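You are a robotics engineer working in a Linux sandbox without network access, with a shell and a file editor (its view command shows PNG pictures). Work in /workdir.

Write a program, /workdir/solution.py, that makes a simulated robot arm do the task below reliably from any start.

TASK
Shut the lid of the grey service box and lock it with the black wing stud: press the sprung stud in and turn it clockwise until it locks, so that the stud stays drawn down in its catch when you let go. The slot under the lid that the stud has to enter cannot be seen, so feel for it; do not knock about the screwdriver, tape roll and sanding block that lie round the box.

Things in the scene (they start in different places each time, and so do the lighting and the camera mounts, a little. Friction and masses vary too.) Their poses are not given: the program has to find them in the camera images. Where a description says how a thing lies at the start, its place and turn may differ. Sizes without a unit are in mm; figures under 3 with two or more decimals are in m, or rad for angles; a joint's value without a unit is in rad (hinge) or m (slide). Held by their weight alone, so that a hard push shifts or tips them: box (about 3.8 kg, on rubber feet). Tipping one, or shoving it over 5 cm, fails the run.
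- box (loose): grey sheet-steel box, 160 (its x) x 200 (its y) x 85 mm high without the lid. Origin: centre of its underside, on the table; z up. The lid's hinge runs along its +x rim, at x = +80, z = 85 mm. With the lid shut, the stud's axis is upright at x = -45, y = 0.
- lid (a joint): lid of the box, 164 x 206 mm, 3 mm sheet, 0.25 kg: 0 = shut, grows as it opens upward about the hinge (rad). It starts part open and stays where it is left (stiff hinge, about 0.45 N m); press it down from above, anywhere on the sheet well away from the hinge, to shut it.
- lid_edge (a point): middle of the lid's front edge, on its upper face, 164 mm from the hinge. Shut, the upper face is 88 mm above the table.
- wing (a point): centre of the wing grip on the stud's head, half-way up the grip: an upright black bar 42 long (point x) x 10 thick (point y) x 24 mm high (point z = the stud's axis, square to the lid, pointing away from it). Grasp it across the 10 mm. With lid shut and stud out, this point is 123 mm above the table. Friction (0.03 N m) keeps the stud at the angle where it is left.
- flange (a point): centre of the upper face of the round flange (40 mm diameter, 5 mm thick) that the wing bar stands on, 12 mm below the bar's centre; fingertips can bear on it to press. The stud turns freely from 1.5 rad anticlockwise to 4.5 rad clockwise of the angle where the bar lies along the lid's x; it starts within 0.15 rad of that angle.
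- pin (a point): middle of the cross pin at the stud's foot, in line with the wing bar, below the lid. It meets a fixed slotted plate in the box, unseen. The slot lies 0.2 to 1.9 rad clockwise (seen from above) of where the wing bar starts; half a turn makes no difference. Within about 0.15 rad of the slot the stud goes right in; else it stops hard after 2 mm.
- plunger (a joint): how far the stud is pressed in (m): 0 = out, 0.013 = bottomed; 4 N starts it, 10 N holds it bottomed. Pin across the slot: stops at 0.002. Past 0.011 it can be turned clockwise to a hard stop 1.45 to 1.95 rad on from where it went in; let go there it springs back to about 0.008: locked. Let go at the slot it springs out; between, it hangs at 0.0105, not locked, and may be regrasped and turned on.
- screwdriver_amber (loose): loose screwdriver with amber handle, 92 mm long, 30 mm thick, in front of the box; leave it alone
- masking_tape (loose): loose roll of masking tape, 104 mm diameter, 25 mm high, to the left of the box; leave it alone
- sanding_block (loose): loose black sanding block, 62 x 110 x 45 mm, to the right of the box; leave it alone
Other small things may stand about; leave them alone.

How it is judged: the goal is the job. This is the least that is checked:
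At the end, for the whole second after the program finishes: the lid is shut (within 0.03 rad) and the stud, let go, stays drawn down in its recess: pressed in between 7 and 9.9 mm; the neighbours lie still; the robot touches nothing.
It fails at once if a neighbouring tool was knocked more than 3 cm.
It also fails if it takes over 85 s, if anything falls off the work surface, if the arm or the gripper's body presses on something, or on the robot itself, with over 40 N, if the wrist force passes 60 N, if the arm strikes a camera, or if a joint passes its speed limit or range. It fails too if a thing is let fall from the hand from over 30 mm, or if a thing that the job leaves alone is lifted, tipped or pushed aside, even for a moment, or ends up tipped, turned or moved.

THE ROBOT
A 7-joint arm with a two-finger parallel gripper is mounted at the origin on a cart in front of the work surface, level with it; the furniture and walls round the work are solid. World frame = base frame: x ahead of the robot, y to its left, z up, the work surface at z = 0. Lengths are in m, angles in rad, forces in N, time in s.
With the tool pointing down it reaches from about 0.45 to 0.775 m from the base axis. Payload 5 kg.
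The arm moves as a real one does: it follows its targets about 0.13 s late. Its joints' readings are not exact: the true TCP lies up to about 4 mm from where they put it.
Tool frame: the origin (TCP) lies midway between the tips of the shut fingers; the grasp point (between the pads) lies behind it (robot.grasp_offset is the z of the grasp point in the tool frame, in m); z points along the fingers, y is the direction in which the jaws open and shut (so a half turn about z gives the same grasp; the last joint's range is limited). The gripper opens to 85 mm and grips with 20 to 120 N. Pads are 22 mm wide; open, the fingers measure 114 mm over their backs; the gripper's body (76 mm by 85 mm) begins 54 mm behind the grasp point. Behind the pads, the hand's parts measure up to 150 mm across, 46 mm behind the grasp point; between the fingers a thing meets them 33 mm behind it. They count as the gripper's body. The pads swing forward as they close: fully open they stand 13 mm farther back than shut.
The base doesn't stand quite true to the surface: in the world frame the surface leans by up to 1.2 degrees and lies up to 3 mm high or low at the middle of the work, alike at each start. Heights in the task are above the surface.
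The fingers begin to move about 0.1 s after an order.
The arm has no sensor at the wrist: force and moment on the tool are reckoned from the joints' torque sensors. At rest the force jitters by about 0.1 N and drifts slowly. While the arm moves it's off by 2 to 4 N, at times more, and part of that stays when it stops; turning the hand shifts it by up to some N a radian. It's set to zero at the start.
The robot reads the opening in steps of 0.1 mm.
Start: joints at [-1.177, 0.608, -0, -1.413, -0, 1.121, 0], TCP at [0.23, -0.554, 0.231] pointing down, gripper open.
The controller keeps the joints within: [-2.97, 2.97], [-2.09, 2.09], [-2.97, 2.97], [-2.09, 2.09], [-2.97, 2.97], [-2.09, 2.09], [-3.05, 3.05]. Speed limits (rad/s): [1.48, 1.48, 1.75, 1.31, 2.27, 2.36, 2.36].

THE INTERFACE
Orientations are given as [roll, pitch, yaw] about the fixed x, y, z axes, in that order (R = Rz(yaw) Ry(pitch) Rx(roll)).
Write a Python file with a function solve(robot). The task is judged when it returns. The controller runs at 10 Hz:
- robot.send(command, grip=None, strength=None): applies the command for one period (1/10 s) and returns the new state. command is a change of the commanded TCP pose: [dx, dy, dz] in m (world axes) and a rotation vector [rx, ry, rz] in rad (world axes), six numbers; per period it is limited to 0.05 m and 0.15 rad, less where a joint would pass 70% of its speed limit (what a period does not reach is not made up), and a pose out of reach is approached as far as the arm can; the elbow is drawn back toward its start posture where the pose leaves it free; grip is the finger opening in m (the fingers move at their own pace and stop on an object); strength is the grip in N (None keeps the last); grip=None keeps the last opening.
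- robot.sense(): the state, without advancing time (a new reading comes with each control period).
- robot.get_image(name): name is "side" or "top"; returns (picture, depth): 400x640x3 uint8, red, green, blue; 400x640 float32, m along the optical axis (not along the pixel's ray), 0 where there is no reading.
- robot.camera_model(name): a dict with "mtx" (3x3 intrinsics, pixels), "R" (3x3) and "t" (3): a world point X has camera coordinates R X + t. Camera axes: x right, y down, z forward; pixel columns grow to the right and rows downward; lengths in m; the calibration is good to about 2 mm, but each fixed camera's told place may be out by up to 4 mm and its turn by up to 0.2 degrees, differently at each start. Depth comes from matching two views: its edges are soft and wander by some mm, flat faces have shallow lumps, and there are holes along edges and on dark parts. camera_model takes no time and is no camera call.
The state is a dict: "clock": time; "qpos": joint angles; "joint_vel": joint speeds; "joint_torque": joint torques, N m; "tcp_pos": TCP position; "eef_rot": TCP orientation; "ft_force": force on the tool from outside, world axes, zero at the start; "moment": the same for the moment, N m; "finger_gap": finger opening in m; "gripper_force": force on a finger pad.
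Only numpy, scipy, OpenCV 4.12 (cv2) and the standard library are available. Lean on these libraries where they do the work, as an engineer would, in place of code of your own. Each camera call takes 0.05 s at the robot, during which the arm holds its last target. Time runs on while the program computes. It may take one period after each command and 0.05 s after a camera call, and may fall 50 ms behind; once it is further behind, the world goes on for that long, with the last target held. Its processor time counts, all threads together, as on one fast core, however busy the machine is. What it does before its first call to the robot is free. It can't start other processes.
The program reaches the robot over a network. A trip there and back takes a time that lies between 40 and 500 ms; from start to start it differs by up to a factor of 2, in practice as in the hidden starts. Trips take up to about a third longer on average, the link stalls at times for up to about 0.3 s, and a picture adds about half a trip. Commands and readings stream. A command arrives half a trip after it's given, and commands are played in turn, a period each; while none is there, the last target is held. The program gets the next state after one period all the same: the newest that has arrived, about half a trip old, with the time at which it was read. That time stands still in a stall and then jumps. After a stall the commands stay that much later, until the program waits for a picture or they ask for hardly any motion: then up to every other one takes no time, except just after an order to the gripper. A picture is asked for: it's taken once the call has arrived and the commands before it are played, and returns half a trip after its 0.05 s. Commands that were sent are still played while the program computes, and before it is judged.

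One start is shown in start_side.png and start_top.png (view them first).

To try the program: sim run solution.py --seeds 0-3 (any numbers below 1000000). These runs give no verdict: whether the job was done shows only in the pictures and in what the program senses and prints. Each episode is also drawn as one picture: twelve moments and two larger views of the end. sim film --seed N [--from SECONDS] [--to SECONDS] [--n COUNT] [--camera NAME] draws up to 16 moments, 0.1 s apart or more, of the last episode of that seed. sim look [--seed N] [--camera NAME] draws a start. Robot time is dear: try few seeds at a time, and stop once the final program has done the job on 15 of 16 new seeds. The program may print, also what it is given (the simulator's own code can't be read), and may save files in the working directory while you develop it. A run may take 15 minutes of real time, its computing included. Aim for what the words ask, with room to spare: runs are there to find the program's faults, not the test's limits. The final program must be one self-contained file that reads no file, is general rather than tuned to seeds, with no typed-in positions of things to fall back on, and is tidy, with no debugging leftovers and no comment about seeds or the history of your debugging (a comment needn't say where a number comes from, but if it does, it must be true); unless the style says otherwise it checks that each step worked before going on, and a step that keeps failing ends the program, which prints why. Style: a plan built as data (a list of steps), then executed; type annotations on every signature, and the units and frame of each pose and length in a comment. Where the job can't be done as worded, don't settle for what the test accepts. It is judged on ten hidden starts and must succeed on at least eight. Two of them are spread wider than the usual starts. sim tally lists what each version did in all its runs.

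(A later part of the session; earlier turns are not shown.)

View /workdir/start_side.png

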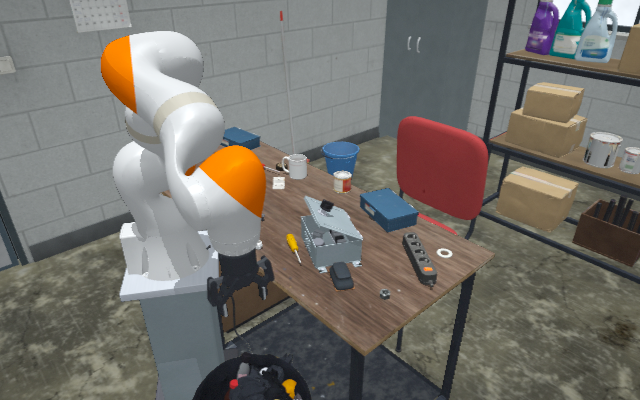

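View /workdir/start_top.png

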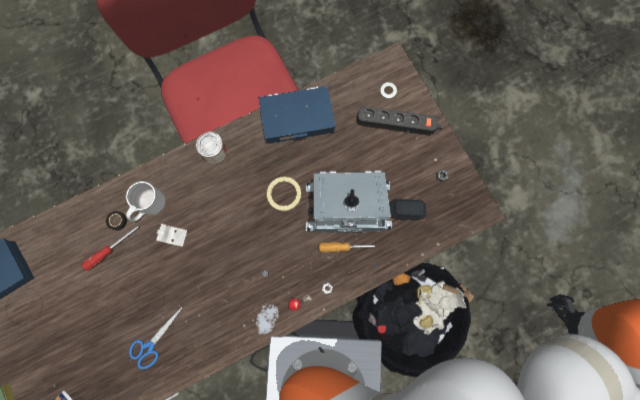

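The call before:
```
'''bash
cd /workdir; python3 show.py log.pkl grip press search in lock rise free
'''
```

```text
28.92 grip   z 111.3 e   0.0    0.6    0.0 y-0.03 q7 -0.18 F  -6.2   -1.8   -0.7 M 0.27 g35.0 0
29.02 grip   z 111.3 e   0.0    0.5    0.0 y-0.03 q7 -0.18 F  -6.0   -1.6   -0.4 M 0.27 g35.0 0
29.12 grip   z 111.3 e   0.0    0.2    0.0 y-0.03 q7 -0.18 F  -6.0   -1.9   -0.7 M 0.27 g35.0 0
29.22 grip   z 111.3 e   0.0    0.1    0.0 y-0.03 q7 -0.18 F  -6.0   -1.9   -1.1 M 0.28 g35.0 0
29.31 grip   z 111.3 e   0.0    0.0    0.0 y-0.03 q7 -0.18 F  -6.0   -1.8   -0.7 M 0.27 g35.0 0
29.41 grip   z 111.3 e   0.0    0.0   -0.0 y-0.03 q7 -0.18 F  -6.1   -2.0   -0.6 M 0.27 g35.0 0
29.52 grip   z 111.3 e   0.0    0.0    0.0 y-0.03 q7 -0.18 F  -6.1   -1.7   -0.7 M 0.25 g35.0 0
29.62 grip   z 111.3 e  -0.0   -0.0   -0.0 y-0.03 q7 -0.17 F  -6.2   -1.9   -0.9 M 0.26 g21.7 0
29.72 grip   z 111.3 e   0.0    0.0    0.0 y-0.03 q7 -0.17 F  -6.1   -2.0   -0.8 M 0.25 g19.0 0
29.82 grip   z 111.3 e   0.0   -0.0    0.0 y-0.03 q7 -0.17 F  -6.1   -1.6   -0.8 M 0.26 g18.1 0
29.92 grip   z 111.3 e  -0.0   -0.0    0.0 y-0.03 q7 -0.17 F  -6.1   -1.7   -0.8 M 0.26 g17.0 0
30.01 grip   z 111.3 e   0.0   -0.0    0.0 y-0.03 q7 -0.17 F  -6.0   -1.9   -0.8 M 0.26 g16.0 0
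30.12 grip   z 111.3 e   0.0   -0.0    0.0 y-0.03 q7 -0.17 F  -5.9   -1.9   -0.9 M 0.26 g15.0 0
30.15 grip   z 111.3 e   0.0    0.0    0.0 y-0.03 q7 -0.17 F  -6.1   -2.0   -0.7 M 0.26 g14.2 0
30.15 grip   z 111.3 e   0.0    0.0    0.0 y-0.03 q7 -0.17 F  -6.1   -2.0   -0.7 M 0.26 g14.2 0
30.42 grip   z 111.3 e   0.0    0.0    0.0 y-0.03 q7 -0.17 F  -5.9   -1.8   -0.8 M 0.26 g12.0 0
30.52 grip   z 111.3 e   0.0   -0.0    0.0 y-0.03 q7 -0.17 F  -5.8   -2.0   -0.8 M 0.26 g11.0 0
30.62 grip   z 111.3 e   0.0   -0.1    0.0 y-0.03 q7 -0.17 F  -6.0   -3.6   -0.4 M 0.26 g10.0 1
30.72 grip   z 111.3 e   0.0   -0.2    0.0 y-0.03 q7 -0.17 F  -6.5   -3.7    0.7 M 0.28 g 9.6 20
30.81 grip   z 111.3 e   0.0   -0.2    0.0 y-0.03 q7 -0.17 F  -6.6   -3.8    0.9 M 0.28 g 9.6 20
30.92 grip   z 111.3 e   0.0   -0.2    0.0 y-0.03 q7 -0.17 F  -6.4   -3.8    0.7 M 0.28 g 9.6 20
31.02 grip   z 111.3 e   0.0   -0.2    0.0 y-0.03 q7 -0.17 F  -6.4   -3.8    0.8 M 0.29 g 9.6 20
31.12 press  z 111.0 e   0.0   -0.2    0.3 y-0.03 q7 -0.16 F  -6.4   -3.9    0.6 M 0.28 g 9.6 20
31.22 press  z 110.7 e   0.0   -0.2    0.6 y-0.03 q7 -0.16 F  -6.3   -3.9    0.9 M 0.28 g 9.6 20
31.31 press  z 110.4 e   0.0   -0.2    0.9 y-0.03 q7 -0.16 F  -6.2   -3.7    0.9 M 0.28 g 9.6 20
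31.41 press  z 110.1 e   0.0   -0.2    1.2 y-0.03 q7 -0.16 F  -6.5   -3.6    2.0 M 0.27 g 9.6 20
31.52 press  z 109.8 e   0.0   -0.2    1.3 y-0.03 q7 -0.16 F  -6.8   -3.7    2.6 M 0.29 g 9.6 20
31.62 press  z 109.5 e   0.0   -0.2    1.4 y-0.03 q7 -0.16 F  -6.9   -4.0    2.9 M 0.30 g 9.6 20
31.72 press  z 109.2 e   0.0   -0.2    1.4 y-0.03 q7 -0.16 F  -6.7   -3.6    3.0 M 0.28 g 9.6 20
31.81 press  z 108.9 e   0.0   -0.2    1.4 y-0.03 q7 -0.16 F  -7.0   -3.7    3.6 M 0.29 g 9.6 20
31.91 press  z 108.6 e   0.0   -0.2    1.4 y-0.03 q7 -0.16 F  -6.3   -4.0    3.4 M 0.26 g 9.6 20
32.02 press  z 108.3 e   0.0   -0.2    1.4 y-0.03 q7 -0.16 F  -6.4   -3.7    3.9 M 0.25 g 9.6 20
32.11 press  z 108.0 e   0.0   -0.2    1.4 y-0.03 q7 -0.16 F  -6.4   -3.7    3.9 M 0.27 g 9.6 20
32.22 press  z 107.7 e   0.0   -0.2    1.4 y-0.03 q7 -0.16 F  -7.3   -3.7    8.3 M 0.27 g 9.6 21
32.32 press  z 107.4 e   0.1   -0.2    1.5 y-0.03 q7 -0.16 F  -8.6   -3.4   13.7 M 0.28 g 9.6 22
32.42 press  z 107.4 e   0.1   -0.2    1.4 y-0.03 q7 -0.16 F -10.0   -3.1   19.2 M 0.26 g 9.6 22
32.52 press  z 107.4 e   0.1   -0.2    1.2 y-0.03 q7 -0.16 F -11.5   -3.0   25.0 M 0.29 g 9.6 23
32.62 press  z 107.4 e   0.2   -0.2    1.0 y-0.03 q7 -0.16 F -12.8   -3.3   31.1 M 0.28 g 9.6 24
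32.72 press  z 107.4 e   0.2   -0.2    0.9 y-0.03 q7 -0.16 F -14.1   -2.9   35.8 M 0.29 g 9.6 25
32.82 press  z 107.4 e   0.2   -0.2    0.9 y-0.03 q7 -0.16 F -14.2   -3.2   36.5 M 0.28 g 9.6 25
32.92 search z 107.4 e   0.2   -0.2    0.8 y-0.05 q7 -0.16 F -14.4   -3.3   36.6 M 0.29 g 9.6 25
33.02 search z 107.4 e   0.2   -0.2    0.8 y-0.08 q7 -0.16 F -14.4   -2.8   36.8 M 0.34 g 9.6 25
33.12 search z 107.4 e   0.2   -0.2    0.8 y-0.10 q7 -0.14 F -14.1   -2.2   37.2 M 0.42 g 9.6 25
33.22 search z 107.4 e   0.2   -0.1    0.8 y-0.13 q7 -0.12 F -13.5   -1.3   37.1 M 0.31 g 9.6 25
33.32 search z 107.4 e   0.2   -0.2    0.8 y-0.15 q7 -0.10 F -12.3   -2.0   34.7 M 0.27 g 9.6 24
33.42 search z 107.4 e   0.2   -0.1    0.8 y-0.18 q7 -0.08 F -12.5   -0.7   36.0 M 0.29 g 9.6 25
33.52 search z 107.4 e   0.3   -0.2    0.8 y-0.20 q7 -0.06 F -12.9   -0.7   34.6 M 0.27 g 9.6 25
33.61 search z 107.4 e   0.2   -0.2    0.8 y-0.23 q7 -0.04 F -12.9   -0.8   34.8 M 0.28 g 9.6 25
33.72 search z 107.4 e   0.3   -0.1    0.8 y-0.25 q7 -0.01 F -12.0   -0.3   33.8 M 0.24 g 9.6 25
33.81 search z 107.4 e   0.2   -0.1    0.8 y-0.28 q7  0.01 F -12.9   -0.5   34.6 M 0.29 g 9.6 25
33.92 search z 107.4 e   0.2   -0.1    0.8 y-0.30 q7  0.03 F -13.1   -0.9   35.5 M 0.28 g 9.6 25
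34.02 search z 107.4 e   0.2   -0.1    0.8 y-0.33 q7  0.05 F -13.1   -0.7   34.7 M 0.21 g 9.6 25
34.12 search z 107.4 e   0.2   -0.1    0.8 y-0.35 q7  0.08 F -12.5    0.0   34.7 M 0.21 g 9.6 25
34.22 search z 107.4 e   0.3   -0.1    0.8 y-0.38 q7  0.10 F -12.6   -0.3   33.8 M 0.28 g 9.6 25
34.32 search z 107.4 e   0.2   -0.1    0.8 y-0.40 q7  0.12 F -11.5    0.2   33.6 M 0.23 g 9.6 25
34.42 search z 107.4 e   0.2   -0.1    0.8 y-0.43 q7  0.14 F -11.2   -0.8   34.1 M 0.10 g 9.6 25
34.52 search z 107.4 e   0.2   -0.1    0.8 y-0.45 q7  0.16 F -10.8   -0.1   34.6 M 0.23 g 9.6 25
34.62 search z 107.4 e   0.2   -0.1    0.8 y-0.48 q7  0.19 F -11.4    0.1   34.6 M 0.18 g 9.6 25
34.72 search z 107.4 e   0.2   -0.1    0.8 y-0.50 q7  0.21 F -11.0    1.2   35.3 M 0.20 g 9.6 25
34.81 search z 107.4 e   0.2   -0.0    0.8 y-0.53 q7  0.23 F -10.5    1.0   35.1 M 0.19 g 9.6 24
34.92 search z 107.4 e   0.3   -0.1    0.8 y-0.55 q7  0.26 F -10.1    1.2   34.1 M 0.21 g 9.6 24
35.01 search z 107.4 e   0.3   -0.0    0.8 y-0.58 q7  0.28 F -10.0    1.3   32.8 M 0.19 g 9.6 24
35.12 search z 107.4 e   0.3   -0.0    0.8 y-0.60 q7  0.30 F  -9.5    1.9   32.3 M 0.18 g 9.6 24
35.21 search z 107.4 e   0.3   -0.0    0.8 y-0.63 q7  0.32 F -10.2    1.9   31.9 M 0.14 g 9.6 24
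35.31 search z 107.4 e   0.3   -0.0    0.8 y-0.65 q7  0.35 F -10.6    2.1   32.1 M 0.21 g 9.6 24
35.41 search z 107.4 e   0.2    0.0    0.8 y-0.68 q7  0.37 F -10.1    1.2   31.7 M 0.17 g 9.6 24
35.52 search z 107.4 e   0.3    0.0    0.8 y-0.70 q7  0.39 F  -9.6    1.5   30.8 M 0.02 g 9.6 24
35.62 search z 107.4 e   0.3    0.1    0.7 y-0.73 q7  0.42 F  -9.8    1.4   30.9 M 0.12 g 9.6 24
35.72 search z 107.4 e   0.3    0.0    0.7 y-0.75 q7  0.44 F  -9.8    1.3   30.7 M 0.10 g 9.6 24
35.82 search z 107.4 e   0.3    0.0    0.7 y-0.78 q7  0.46 F -10.9    1.1   30.8 M 0.17 g 9.6 24
35.92 search z 107.4 e   0.3    0.1    0.7 y-0.80 q7  0.49 F -10.1    1.2   30.9 M 0.13 g 9.6 24
36.02 search z 107.4 e   0.3    0.1    0.7 y-0.83 q7  0.51 F  -9.7    1.7   31.5 M 0.07 g 9.6 24
36.12 search z 107.4 e   0.3    0.1    0.7 y-0.85 q7  0.54 F  -8.5    1.9   31.1 M 0.10 g 9.6 24
36.22 search z 107.4 e   0.3    0.1    0.7 y-0.88 q7  0.56 F  -7.1    2.6   30.1 M 0.05 g 9.6 24
36.32 search z 107.4 e   0.3    0.1    0.7 y-0.90 q7  0.58 F  -7.3    3.4   27.9 M 0.03 g 9.6 24
36.42 search z 107.4 e   0.3    0.1    0.7 y-0.93 q7  0.61 F  -7.8    3.1   27.2 M 0.08 g 9.6 24
36.51 search z 107.4 e   0.3    0.1    0.7 y-0.95 q7  0.63 F  -7.3    3.4   26.3 M 0.10 g 9.6 23
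36.61 search z 107.4 e   0.3    0.1    0.6 y-0.98 q7  0.65 F  -7.1    3.5   24.8 M 0.09 g 9.6 23
36.72 search z 107.4 e   0.3    0.1    0.6 y-1.00 q7  0.68 F  -7.0    3.9   22.8 M 0.07 g 9.6 23
36.82 search z 107.4 e   0.3    0.1    0.6 y-1.03 q7  0.70 F  -5.8    3.1   23.0 M 0.05 g 9.6 23
36.92 search z 107.4 e   0.3    0.1    0.6 y-1.05 q7  0.73 F  -4.4    4.3   20.5 M 0.04 g 9.6 23
37.02 search z 107.4 e   0.3    0.1    0.5 y-1.08 q7  0.75 F  -3.4    3.3   16.2 M 0.02 g 9.6 22
37.11 search z 107.4 e   0.3    0.1    0.5 y-1.10 q7  0.77 F  -3.4    3.2   17.6 M 0.08 g 9.6 22
37.22 search z 107.4 e   0.3    0.1    0.3 y-1.13 q7  0.80 F  -1.3    2.2    9.3 M 0.00 g 9.6 21
37.32 search z 107.4 e   0.3    0.1    0.2 y-1.15 q7  0.82 F  -1.4    1.5    9.2 M-0.02 g 9.6 21
37.42 search z 107.4 e   0.3    0.1    0.3 y-1.18 q7  0.85 F  -0.3    1.6    9.2 M-0.04 g 9.6 21
37.52 search z 107.4 e   0.3    0.2    0.3 y-1.20 q7  0.87 F   0.3    1.5    8.2 M-0.04 g 9.6 21
37.62 search z 107.4 e   0.3    0.2    0.2 y-1.23 q7  0.89 F   1.0    1.0    6.2 M-0.06 g 9.6 21
37.72 search z 107.4 e   0.3    0.2    0.2 y-1.23 q7  0.92 F   0.3    1.0    5.7 M-0.04 g 9.6 20
37.82 search z 107.4 e   0.3    0.1    0.2 y-1.23 q7  0.94 F   0.6    1.1    5.6 M-0.02 g 9.6 20
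37.92 search z 107.4 e   0.3    0.1    0.2 y-1.23 q7  0.95 F   0.8    1.2    5.7 M-0.02 g 9.6 20
38.01 search z 107.4 e   0.3    0.1    0.2 y-1.23 q7  0.95 F   1.0    1.3    5.5 M-0.03 g 9.6 20
38.12 search z 107.4 e   0.3    0.1    0.2 y-1.23 q7  0.96 F   0.8    1.2    5.3 M-0.02 g 9.6 20
38.22 in     z 106.9 e   0.3    0.1    0.7 y-1.23 q7  0.96 F   1.0    1.1    5.4 M-0.03 g 9.6 20
38.32 in     z 106.4 e   0.3    0.1    1.1 y-1.23 q7  0.96 F   1.0    1.5    5.6 M-0.03 g 9.6 20
38.41 in     z 105.9 e   0.3    0.1    1.3 y-1.23 q7  0.97 F   1.3    1.1    5.9 M-0.02 g 9.6 20
38.52 in     z 105.4 e   0.3    0.1    1.3 y-1.23 q7  0.97 F   1.1    1.4    6.1 M-0.01 g 9.6 20
38.62 in     z 104.9 e   0.3    0.1    1.3 y-1.23 q7  0.97 F   0.9    1.4    6.2 M-0.01 g 9.6 21
38.72 in     z 104.4 e   0.3    0.1    1.3 y-1.23 q7  0.97 F   1.2    2.0    6.5 M 0.00 g 9.6 21
38.81 in     z 103.9 e   0.3    0.1    1.4 y-1.23 q7  0.98 F   1.1    1.6    6.3 M-0.02 g 9.6 21
38.92 in     z 103.4 e   0.3    0.1    1.3 y-1.23 q7  0.98 F   1.5    1.9    6.5 M-0.01 g 9.6 21
39.01 in     z 102.9 e   0.3    0.1    1.4 y-1.23 q7  0.98 F   1.4    2.1    7.0 M 0.01 g 9.6 21
39.12 in     z 102.4 e   0.3    0.1    1.3 y-1.23 q7  0.98 F   0.9    3.0    7.2 M 0.05 g 9.6 21
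39.21 in     z 101.9 e   0.3    0.1    1.4 y-1.23 q7  0.99 F   0.9    3.0    7.4 M 0.05 g 9.6 21
39.31 in     z 101.4 e   0.3    0.1    1.4 y-1.23 q7  0.99 F   1.0    2.8    7.5 M 0.03 g 9.6 21
39.42 in     z 100.9 e   0.3    0.1    1.4 y-1.23 q7  0.99 F   1.0    3.1    7.8 M 0.06 g 9.6 21
39.52 in     z 100.4 e   0.4    0.1    1.4 y-1.23 q7  0.99 F   0.6    3.4    7.9 M 0.04 g 9.6 21
39.62 in     z  99.9 e   0.4    0.1    1.4 y-1.23 q7  0.99 F   1.1    3.4    8.8 M 0.08 g 9.6 21
39.71 in     z  99.4 e   0.4    0.1    1.4 y-1.23 q7  1.00 F   0.9    3.6    8.8 M 0.07 g 9.6 21
39.82 in     z  98.9 e   0.4    0.1    1.4 y-1.23 q7  1.00 F   1.0    3.7    9.4 M 0.07 g 9.6 21
39.92 in     z  98.4 e   0.4    0.1    1.4 y-1.23 q7  1.00 F   0.9    4.1    9.4 M 0.08 g 9.6 21
40.02 in     z  97.9 e   0.4    0.1    1.4 y-1.23 q7  1.00 F   1.0    3.9    9.4 M 0.09 g 9.6 21
40.11 in     z  97.4 e   0.4    0.1    1.4 y-1.23 q7  1.00 F   0.6    4.0    9.2 M 0.08 g 9.6 21
40.22 in     z  96.9 e   0.4    0.2    1.4 y-1.23 q7  1.00 F   0.7    4.0    9.4 M 0.09 g 9.6 21
40.32 in     z  96.4 e   0.4    0.1    1.5 y-1.23 q7  1.01 F  -0.9    3.9   17.5 M 0.09 g 9.6 22
40.42 in     z  96.4 e   0.5    0.1    1.2 y-1.23 q7  1.01 F  -3.2    4.8   28.4 M 0.10 g 9.6 24
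40.51 in     z  96.4 e   0.5    0.1    1.0 y-1.23 q7  1.01 F  -5.4    5.1   36.6 M 0.11 g 9.6 25
40.62 in     z  96.4 e   0.6    0.1    1.0 y-1.23 q7  1.01 F  -5.9    5.5   38.7 M 0.12 g 9.6 25
40.72 in     z  96.4 e   0.6    0.1    1.0 y-1.23 q7  1.01 F  -6.1    5.5   39.2 M 0.11 g 9.6 25
40.82 in     z  96.4 e   0.6    0.1    1.0 y-1.23 q7  1.01 F  -5.8    5.7   39.3 M 0.12 g 9.6 25
40.92 lock   z  96.4 e   0.6    0.1    1.0 y-1.27 q7  1.01 F  -6.0    5.6   39.4 M 0.12 g 9.6 25
41.02 lock   z  96.4 e   0.6    0.2    1.0 y-1.31 q7  1.02 F  -5.9    5.3   39.4 M 0.11 g 9.6 25
41.12 lock   z  96.4 e   0.6    0.2    1.0 y-1.35 q7  1.04 F  -5.8    5.9   39.2 M 0.11 g 9.6 25
41.22 lock   z  96.4 e   0.6    0.2    1.0 y-1.39 q7  1.08 F  -4.5    5.3   37.9 M 0.10 g 9.6 25
41.32 lock   z  96.4 e   0.6    0.2    1.0 y-1.43 q7  1.11 F  -4.0    4.6   38.4 M 0.05 g 9.6 25
41.42 lock   z  96.4 e   0.6    0.2    1.0 y-1.47 q7  1.14 F  -3.8    5.6   37.8 M 0.10 g 9.6 25
41.52 lock   z  96.4 e   0.6    0.2    1.0 y-1.51 q7  1.18 F  -4.6    6.1   36.6 M 0.12 g 9.6 25
41.62 lock   z  96.4 e   0.6    0.2    1.0 y-1.55 q7  1.21 F  -4.0    5.9   36.6 M 0.12 g 9.6 25
41.72 lock   z  96.4 e   0.6    0.2    1.0 y-1.59 q7  1.25 F  -4.2    6.6   36.6 M 0.14 g 9.6 25
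41.82 lock   z  96.4 e   0.7    0.2    1.0 y-1.63 q7  1.28 F  -3.6    5.2   36.6 M 0.11 g 9.6 25
41.92 lock   z  96.4 e   0.7    0.2    1.0 y-1.67 q7  1.32 F  -2.7    4.9   36.1 M 0.09 g 9.6 25
42.02 lock   z  96.4 e   0.7    0.2    1.0 y-1.71 q7  1.36 F  -2.5    4.7   35.4 M 0.08 g 9.6 25
42.12 lock   z  96.4 e   0.7    0.2    1.0 y-1.75 q7  1.39 F  -2.1    4.1   35.2 M 0.05 g 9.6 25
42.22 lock   z  96.4 e   0.7    0.2    1.0 y-1.79 q7  1.43 F  -1.4    3.8   34.9 M 0.04 g 9.6 25
42.32 lock   z  96.4 e   0.7    0.2    1.0 y-1.83 q7  1.46 F  -2.0    2.6   34.8 M-0.03 g 9.6 25
42.42 lock   z  96.4 e   0.7    0.2    1.0 y-1.87 q7  1.50 F  -1.6    3.0   34.8 M 0.02 g 9.6 25
42.52 lock   z  96.4 e   0.8    0.2    1.0 y-1.91 q7  1.54 F  -1.1    3.1   36.0 M 0.03 g 9.6 25
42.62 lock   z  96.4 e   0.8    0.1    1.0 y-1.95 q7  1.57 F  -0.9    2.5   35.5 M 0.02 g 9.6 25
42.71 lock   z  96.4 e   0.8    0.1    1.0 y-1.99 q7  1.61 F   0.2    2.6   34.8 M 0.05 g 9.6 25
42.81 lock   z  96.4 e   0.8    0.1    1.0 y-2.03 q7  1.64 F   0.2    3.8   35.0 M 0.08 g 9.6 25
42.92 lock   z  96.4 e   0.8    0.1    1.0 y-2.07 q7  1.68 F   0.5    2.6   35.0 M 0.09 g 9.6 25
43.01 lock   z  96.4 e   0.8    0.1    1.0 y-2.11 q7  1.72 F   0.1    2.7   34.6 M 0.07 g 9.6 25
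43.12 lock   z  96.4 e   0.8    0.1    1.0 y-2.15 q7  1.76 F   0.3    1.5   35.2 M 0.04 g 9.6 25
43.22 lock   z  96.4 e   0.9    0.1    1.0 y-2.19 q7  1.79 F   0.5    2.2   34.4 M 0.07 g 9.6 25
43.32 lock   z  96.4 e   0.9    0.1    1.0 y-2.23 q7  1.83 F   1.0    2.5   34.3 M 0.08 g 9.6 25
43.42 lock   z  96.4 e   0.9    0.1    1.0 y-2.27 q7  1.87 F   0.4    2.6   33.3 M 0.09 g 9.6 25
43.52 lock   z  96.4 e   0.9    0.1    1.0 y-2.31 q7  1.91 F   0.7    2.4   33.5 M 0.08 g 9.6 25
43.61 lock   z  96.4 e   0.9    0.1    1.0 y-2.35 q7  1.94 F   0.4    1.2   33.4 M 0.04 g 9.6 24
43.72 lock   z  96.4 e   0.9    0.1    1.0 y-2.39 q7  1.98 F  -0.2    1.3   33.3 M 0.03 g 9.6 24
43.81 lock   z  96.4 e   0.9    0.0    1.0 y-2.43 q7  2.02 F   0.8    1.1   33.1 M 0.06 g 9.6 24
43.88 lock   z  96.4 e   0.9    0.0    1.0 y-2.47 q7  2.04 F   1.2    0.5   32.5 M 0.06 g 9.6 24
44.02 lock   z  96.4 e   0.9    0.0    1.0 y-2.51 q7  2.09 F   1.9   -1.6   33.0 M 0.05 g 9.6 24
44.11 lock   z  96.4 e   0.9    0.0    1.0 y-2.55 q7  2.13 F   2.1   -2.2   32.0 M 0.06 g 9.6 24
44.22 lock   z  96.4 e   1.0   -0.0    1.0 y-2.59 q7  2.16 F   2.1   -1.3   31.4 M 0.08 g 9.6 24
44.32 lock   z  96.4 e   1.0   -0.0    1.0 y-2.63 q7  2.20 F   1.7   -1.4   31.4 M 0.07 g 9.6 24
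44.41 lock   z  96.4 e   1.0   -0.0    1.0 y-2.67 q7  2.23 F   1.2   -2.4   31.1 M 0.04 g 9.6 24
44.52 lock   z  96.4 e   1.0   -0.0    1.0 y-2.71 q7  2.28 F   2.1   -1.8   30.7 M 0.09 g 9.6 24
44.62 lock   z  96.4 e   1.0   -0.1    1.0 y-2.75 q7  2.31 F   1.5   -2.6   31.8 M 0.06 g 9.6 24
44.72 lock   z  96.4 e   1.0   -0.1    1.0 y-2.79 q7  2.35 F   1.6   -2.3   31.6 M 0.08 g 9.6 24
44.82 lock   z  96.4 e   1.0   -0.1    1.0 y-2.83 q7  2.39 F   1.9   -3.5   31.8 M 0.07 g 9.6 24
44.92 lock   z  96.4 e   1.0   -0.1    1.0 y-2.87 q7  2.43 F   2.2   -3.3   30.9 M 0.11 g 9.6 24
45.02 lock   z  96.4 e   1.0   -0.1    1.0 y-2.91 q7  2.47 F   3.0   -4.4   31.1 M 0.14 g 9.6 24
45.12 lock   z  96.4 e   1.0   -0.1    1.0 y-2.95 q7  2.51 F   2.8   -5.8   29.9 M 0.13 g 9.6 24
45.22 lock   z  96.4 e   1.0   -0.2    1.0 y-2.99 q7  2.54 F   2.8   -5.7   30.4 M 0.16 g 9.6 24
45.32 lock   z  96.4 e   1.0   -0.2    1.0 y-3.03 q7  2.58 F   2.4   -4.8   30.2 M 0.15 g 9.6 24
45.41 lock   z  96.4 e   1.0   -0.2    1.0 y-3.07 q7  2.62 F   1.7   -6.2   30.9 M 0.13 g 9.6 24
45.52 lock   z  96.4 e   1.0   -0.2    1.0 y-3.11 q7  2.66 F   2.4   -6.4   30.0 M 0.17 g 9.6 24
45.62 lock   z  96.4 e   1.0   -0.2    1.0 y-3.15 q7  2.70 F   1.9   -6.8   30.4 M 0.18 g 9.6 24
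45.71 lock   z  96.4 e   1.0   -0.2    1.0 y-3.19 q7  2.74 F   1.5   -6.3   31.3 M 0.31 g 9.6 24
45.82 lock   z  96.4 e   1.0   -0.2    0.9 y-3.23 q7  2.78 F   0.6   -6.1   30.9 M 0.54 g 9.6 26
45.92 lock   z  96.4 e   1.0   -0.2    0.9 y-3.27 q7  2.81 F   1.5   -5.4   31.0 M 0.80 g 9.6 32
46.02 lock   z  96.4 e   1.0   -0.2    0.9 y-3.27 q7  2.85 F   1.0   -6.0   30.6 M 0.99 g 9.6 40
46.11 lock   z  96.4 e   1.0   -0.2    1.0 y-3.27 q7  2.88 F   0.9   -7.2   32.3 M 1.25 g 9.6 47
46.22 lock   z  96.4 e   1.0   -0.2    1.0 y-3.27 q7  2.90 F   0.8   -7.8   32.1 M 1.29 g 9.6 49
46.31 lock   z  96.4 e   1.0   -0.2    1.0 y-3.27 q7  2.90 F   0.7   -7.6   31.8 M 1.28 g 9.6 48
46.41 lock   z  96.4 e   1.0   -0.2    1.0 y-3.27 q7  2.90 F   0.4   -7.7   31.8 M 1.29 g 9.6 48
46.52 rise   z  96.9 e   1.0   -0.2    0.5 y-3.27 q7  2.90 F   0.3   -8.0   31.8 M 1.27 g 9.6 48
46.62 rise   z  97.4 e   1.0   -0.2   -0.0 y-3.27 q7  2.90 F   0.5   -8.2   30.5 M 1.29 g 9.6 48
46.72 rise   z  97.9 e   0.9   -0.2   -0.4 y-3.27 q7  2.90 F   2.5   -8.5   21.2 M 1.25 g 9.6 47
46.82 rise   z  98.4 e   0.8   -0.2   -0.7 y-3.27 q7  2.90 F   5.3   -8.5    9.8 M 1.24 g 9.6 46
46.92 rise   z  98.9 e   0.7   -0.2   -0.9 y-3.27 q7  2.90 F   7.8   -8.8   -1.8 M 1.22 g 9.6 44
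47.02 rise   z  99.4 e   0.4   -0.0   -1.2 y-3.27 q7  2.90 F   6.1   -6.3  -10.5 M 1.14 g 9.6 41
47.11 rise   z  99.9 e  -0.0    0.2   -1.6 y-3.27 q7  2.90 F   3.9   -5.2  -17.4 M 1.04 g 9.6 38
47.21 rise   z 100.4 e  -0.3    0.3   -1.7 y-3.27 q7  2.90 F   1.1   -4.0   -9.8 M 0.94 g 9.6 34
47.32 rise   z 100.9 e  -0.3    0.2   -1.5 y-3.27 q7  2.90 F  -0.6   -4.2   -4.9 M 0.91 g 9.6 34
47.42 rise   z 101.4 e  -0.2    0.2   -1.4 y-3.27 q7  2.90 F  -3.1   -4.2    4.6 M 0.80 g 9.6 30
47.52 rise   z 101.9 e  -0.2    0.2   -1.2 y-3.27 q7  2.91 F  -1.6   -3.9    8.1 M 0.66 g 9.6 26
47.61 rise   z 102.4 e  -0.1    0.2   -1.1 y-3.27 q7  2.91 F  -4.2   -4.0   10.8 M 0.55 g 9.6 23
47.72 rise   z 102.9 e  -0.1    0.2   -1.1 y-3.27 q7  2.91 F  -3.8   -4.5    6.9 M 0.60 g 9.6 23
47.82 rise   z 103.4 e  -0.2    0.2   -1.3 y-3.27 q7  2.91 F  -1.9   -4.7   -1.6 M 0.76 g 9.6 28
47.92 rise   z 103.9 e  -0.2    0.2   -1.4 y-3.27 q7  2.91 F   0.7   -4.3   -2.2 M 0.76 g 9.6 28
48.02 rise   z 104.4 e  -0.3    0.2   -1.3 y-3.27 q7  2.91 F  -1.6   -4.4   -0.5 M 0.70 g 9.6 25
48.12 rise   z 104.9 e  -0.3    0.2   -1.5 y-3.27 q7  2.91 F   0.5   -5.9  -10.0 M 0.45 g 9.5 20
48.22 rise   z 105.4 e  -0.4    0.2   -1.7 y-3.27 q7  2.91 F   2.9   -4.5  -20.9 M 0.50 g 9.5 21
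48.32 rise   z 105.9 e  -0.5    0.3   -1.9 y-3.27 q7  2.91 F   4.8   -6.5  -27.2 M 0.47 g 9.5 20
48.42 rise   z 106.4 e  -0.6    0.3   -2.0 y-3.27 q7  2.91 F   4.5   -5.9  -29.0 M 0.39 g 9.5 19
48.51 free   z 106.4 e  -0.7    0.3   -1.6 y-3.27 q7  2.91 F   3.7   -6.7  -26.0 M 0.44 g 9.5 21
48.61 free   z 106.4 e  -0.6    0.3   -1.1 y-3.27 q7  2.91 F   4.1   -5.8  -29.2 M 0.55 g 9.5 22
48.72 free   z 106.4 e  -0.1    0.1   -0.2 y-3.27 q7  2.91 F   2.0   -6.5   -0.1 M 0.19 g19.0 0
48.82 free   z 106.4 e  -0.0   -0.0   -0.0 y-3.27 q7  2.91 F   2.2   -6.2   -0.4 M 0.21 g34.0 0
48.91 free   z 106.4 e   0.0   -0.0   -0.0 y-3.27 q7  2.91 F   2.2   -6.1   -0.4 M 0.20 g40.0 0
49.02 free   z 106.4 e   0.0   -0.0    0.0 y-3.27 q7  2.91 F   2.1   -6.0   -0.4 M 0.20 g40.0 0
49.12 free   z 112.3 e   0.0    0.0   -5.9 y-3.27 q7  2.91 F   2.2   -6.0   -0.2 M 0.20 g40.0 0
49.21 free   z 127.1 e   0.1    0.2  -20.6 y-3.27 q7  2.91 F   2.3   -6.1   -1.2 M 0.20 g40.0 0
49.32 free   z 146.4 e   0.1    0.3  -36.0 y-3.27 q7  2.91 F   2.8   -6.1   -2.2 M 0.23 g40.0 0
49.42 free   z 165.6 e   0.2    0.4  -44.5 y-3.27 q7  2.91 F   2.9   -6.9   -2.3 M 0.25 g40.0 0
49.52 free   z 180.4 e   0.4    0.3  -42.7 y-3.27 q7  2.92 F   1.1   -6.0   -2.7 M 0.16 g40.0 0
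49.62 free   z 186.3 e   0.4    0.2  -30.1 y-3.27 q7  2.93 F   2.0   -7.0   -2.2 M 0.21 g40.0 0
```

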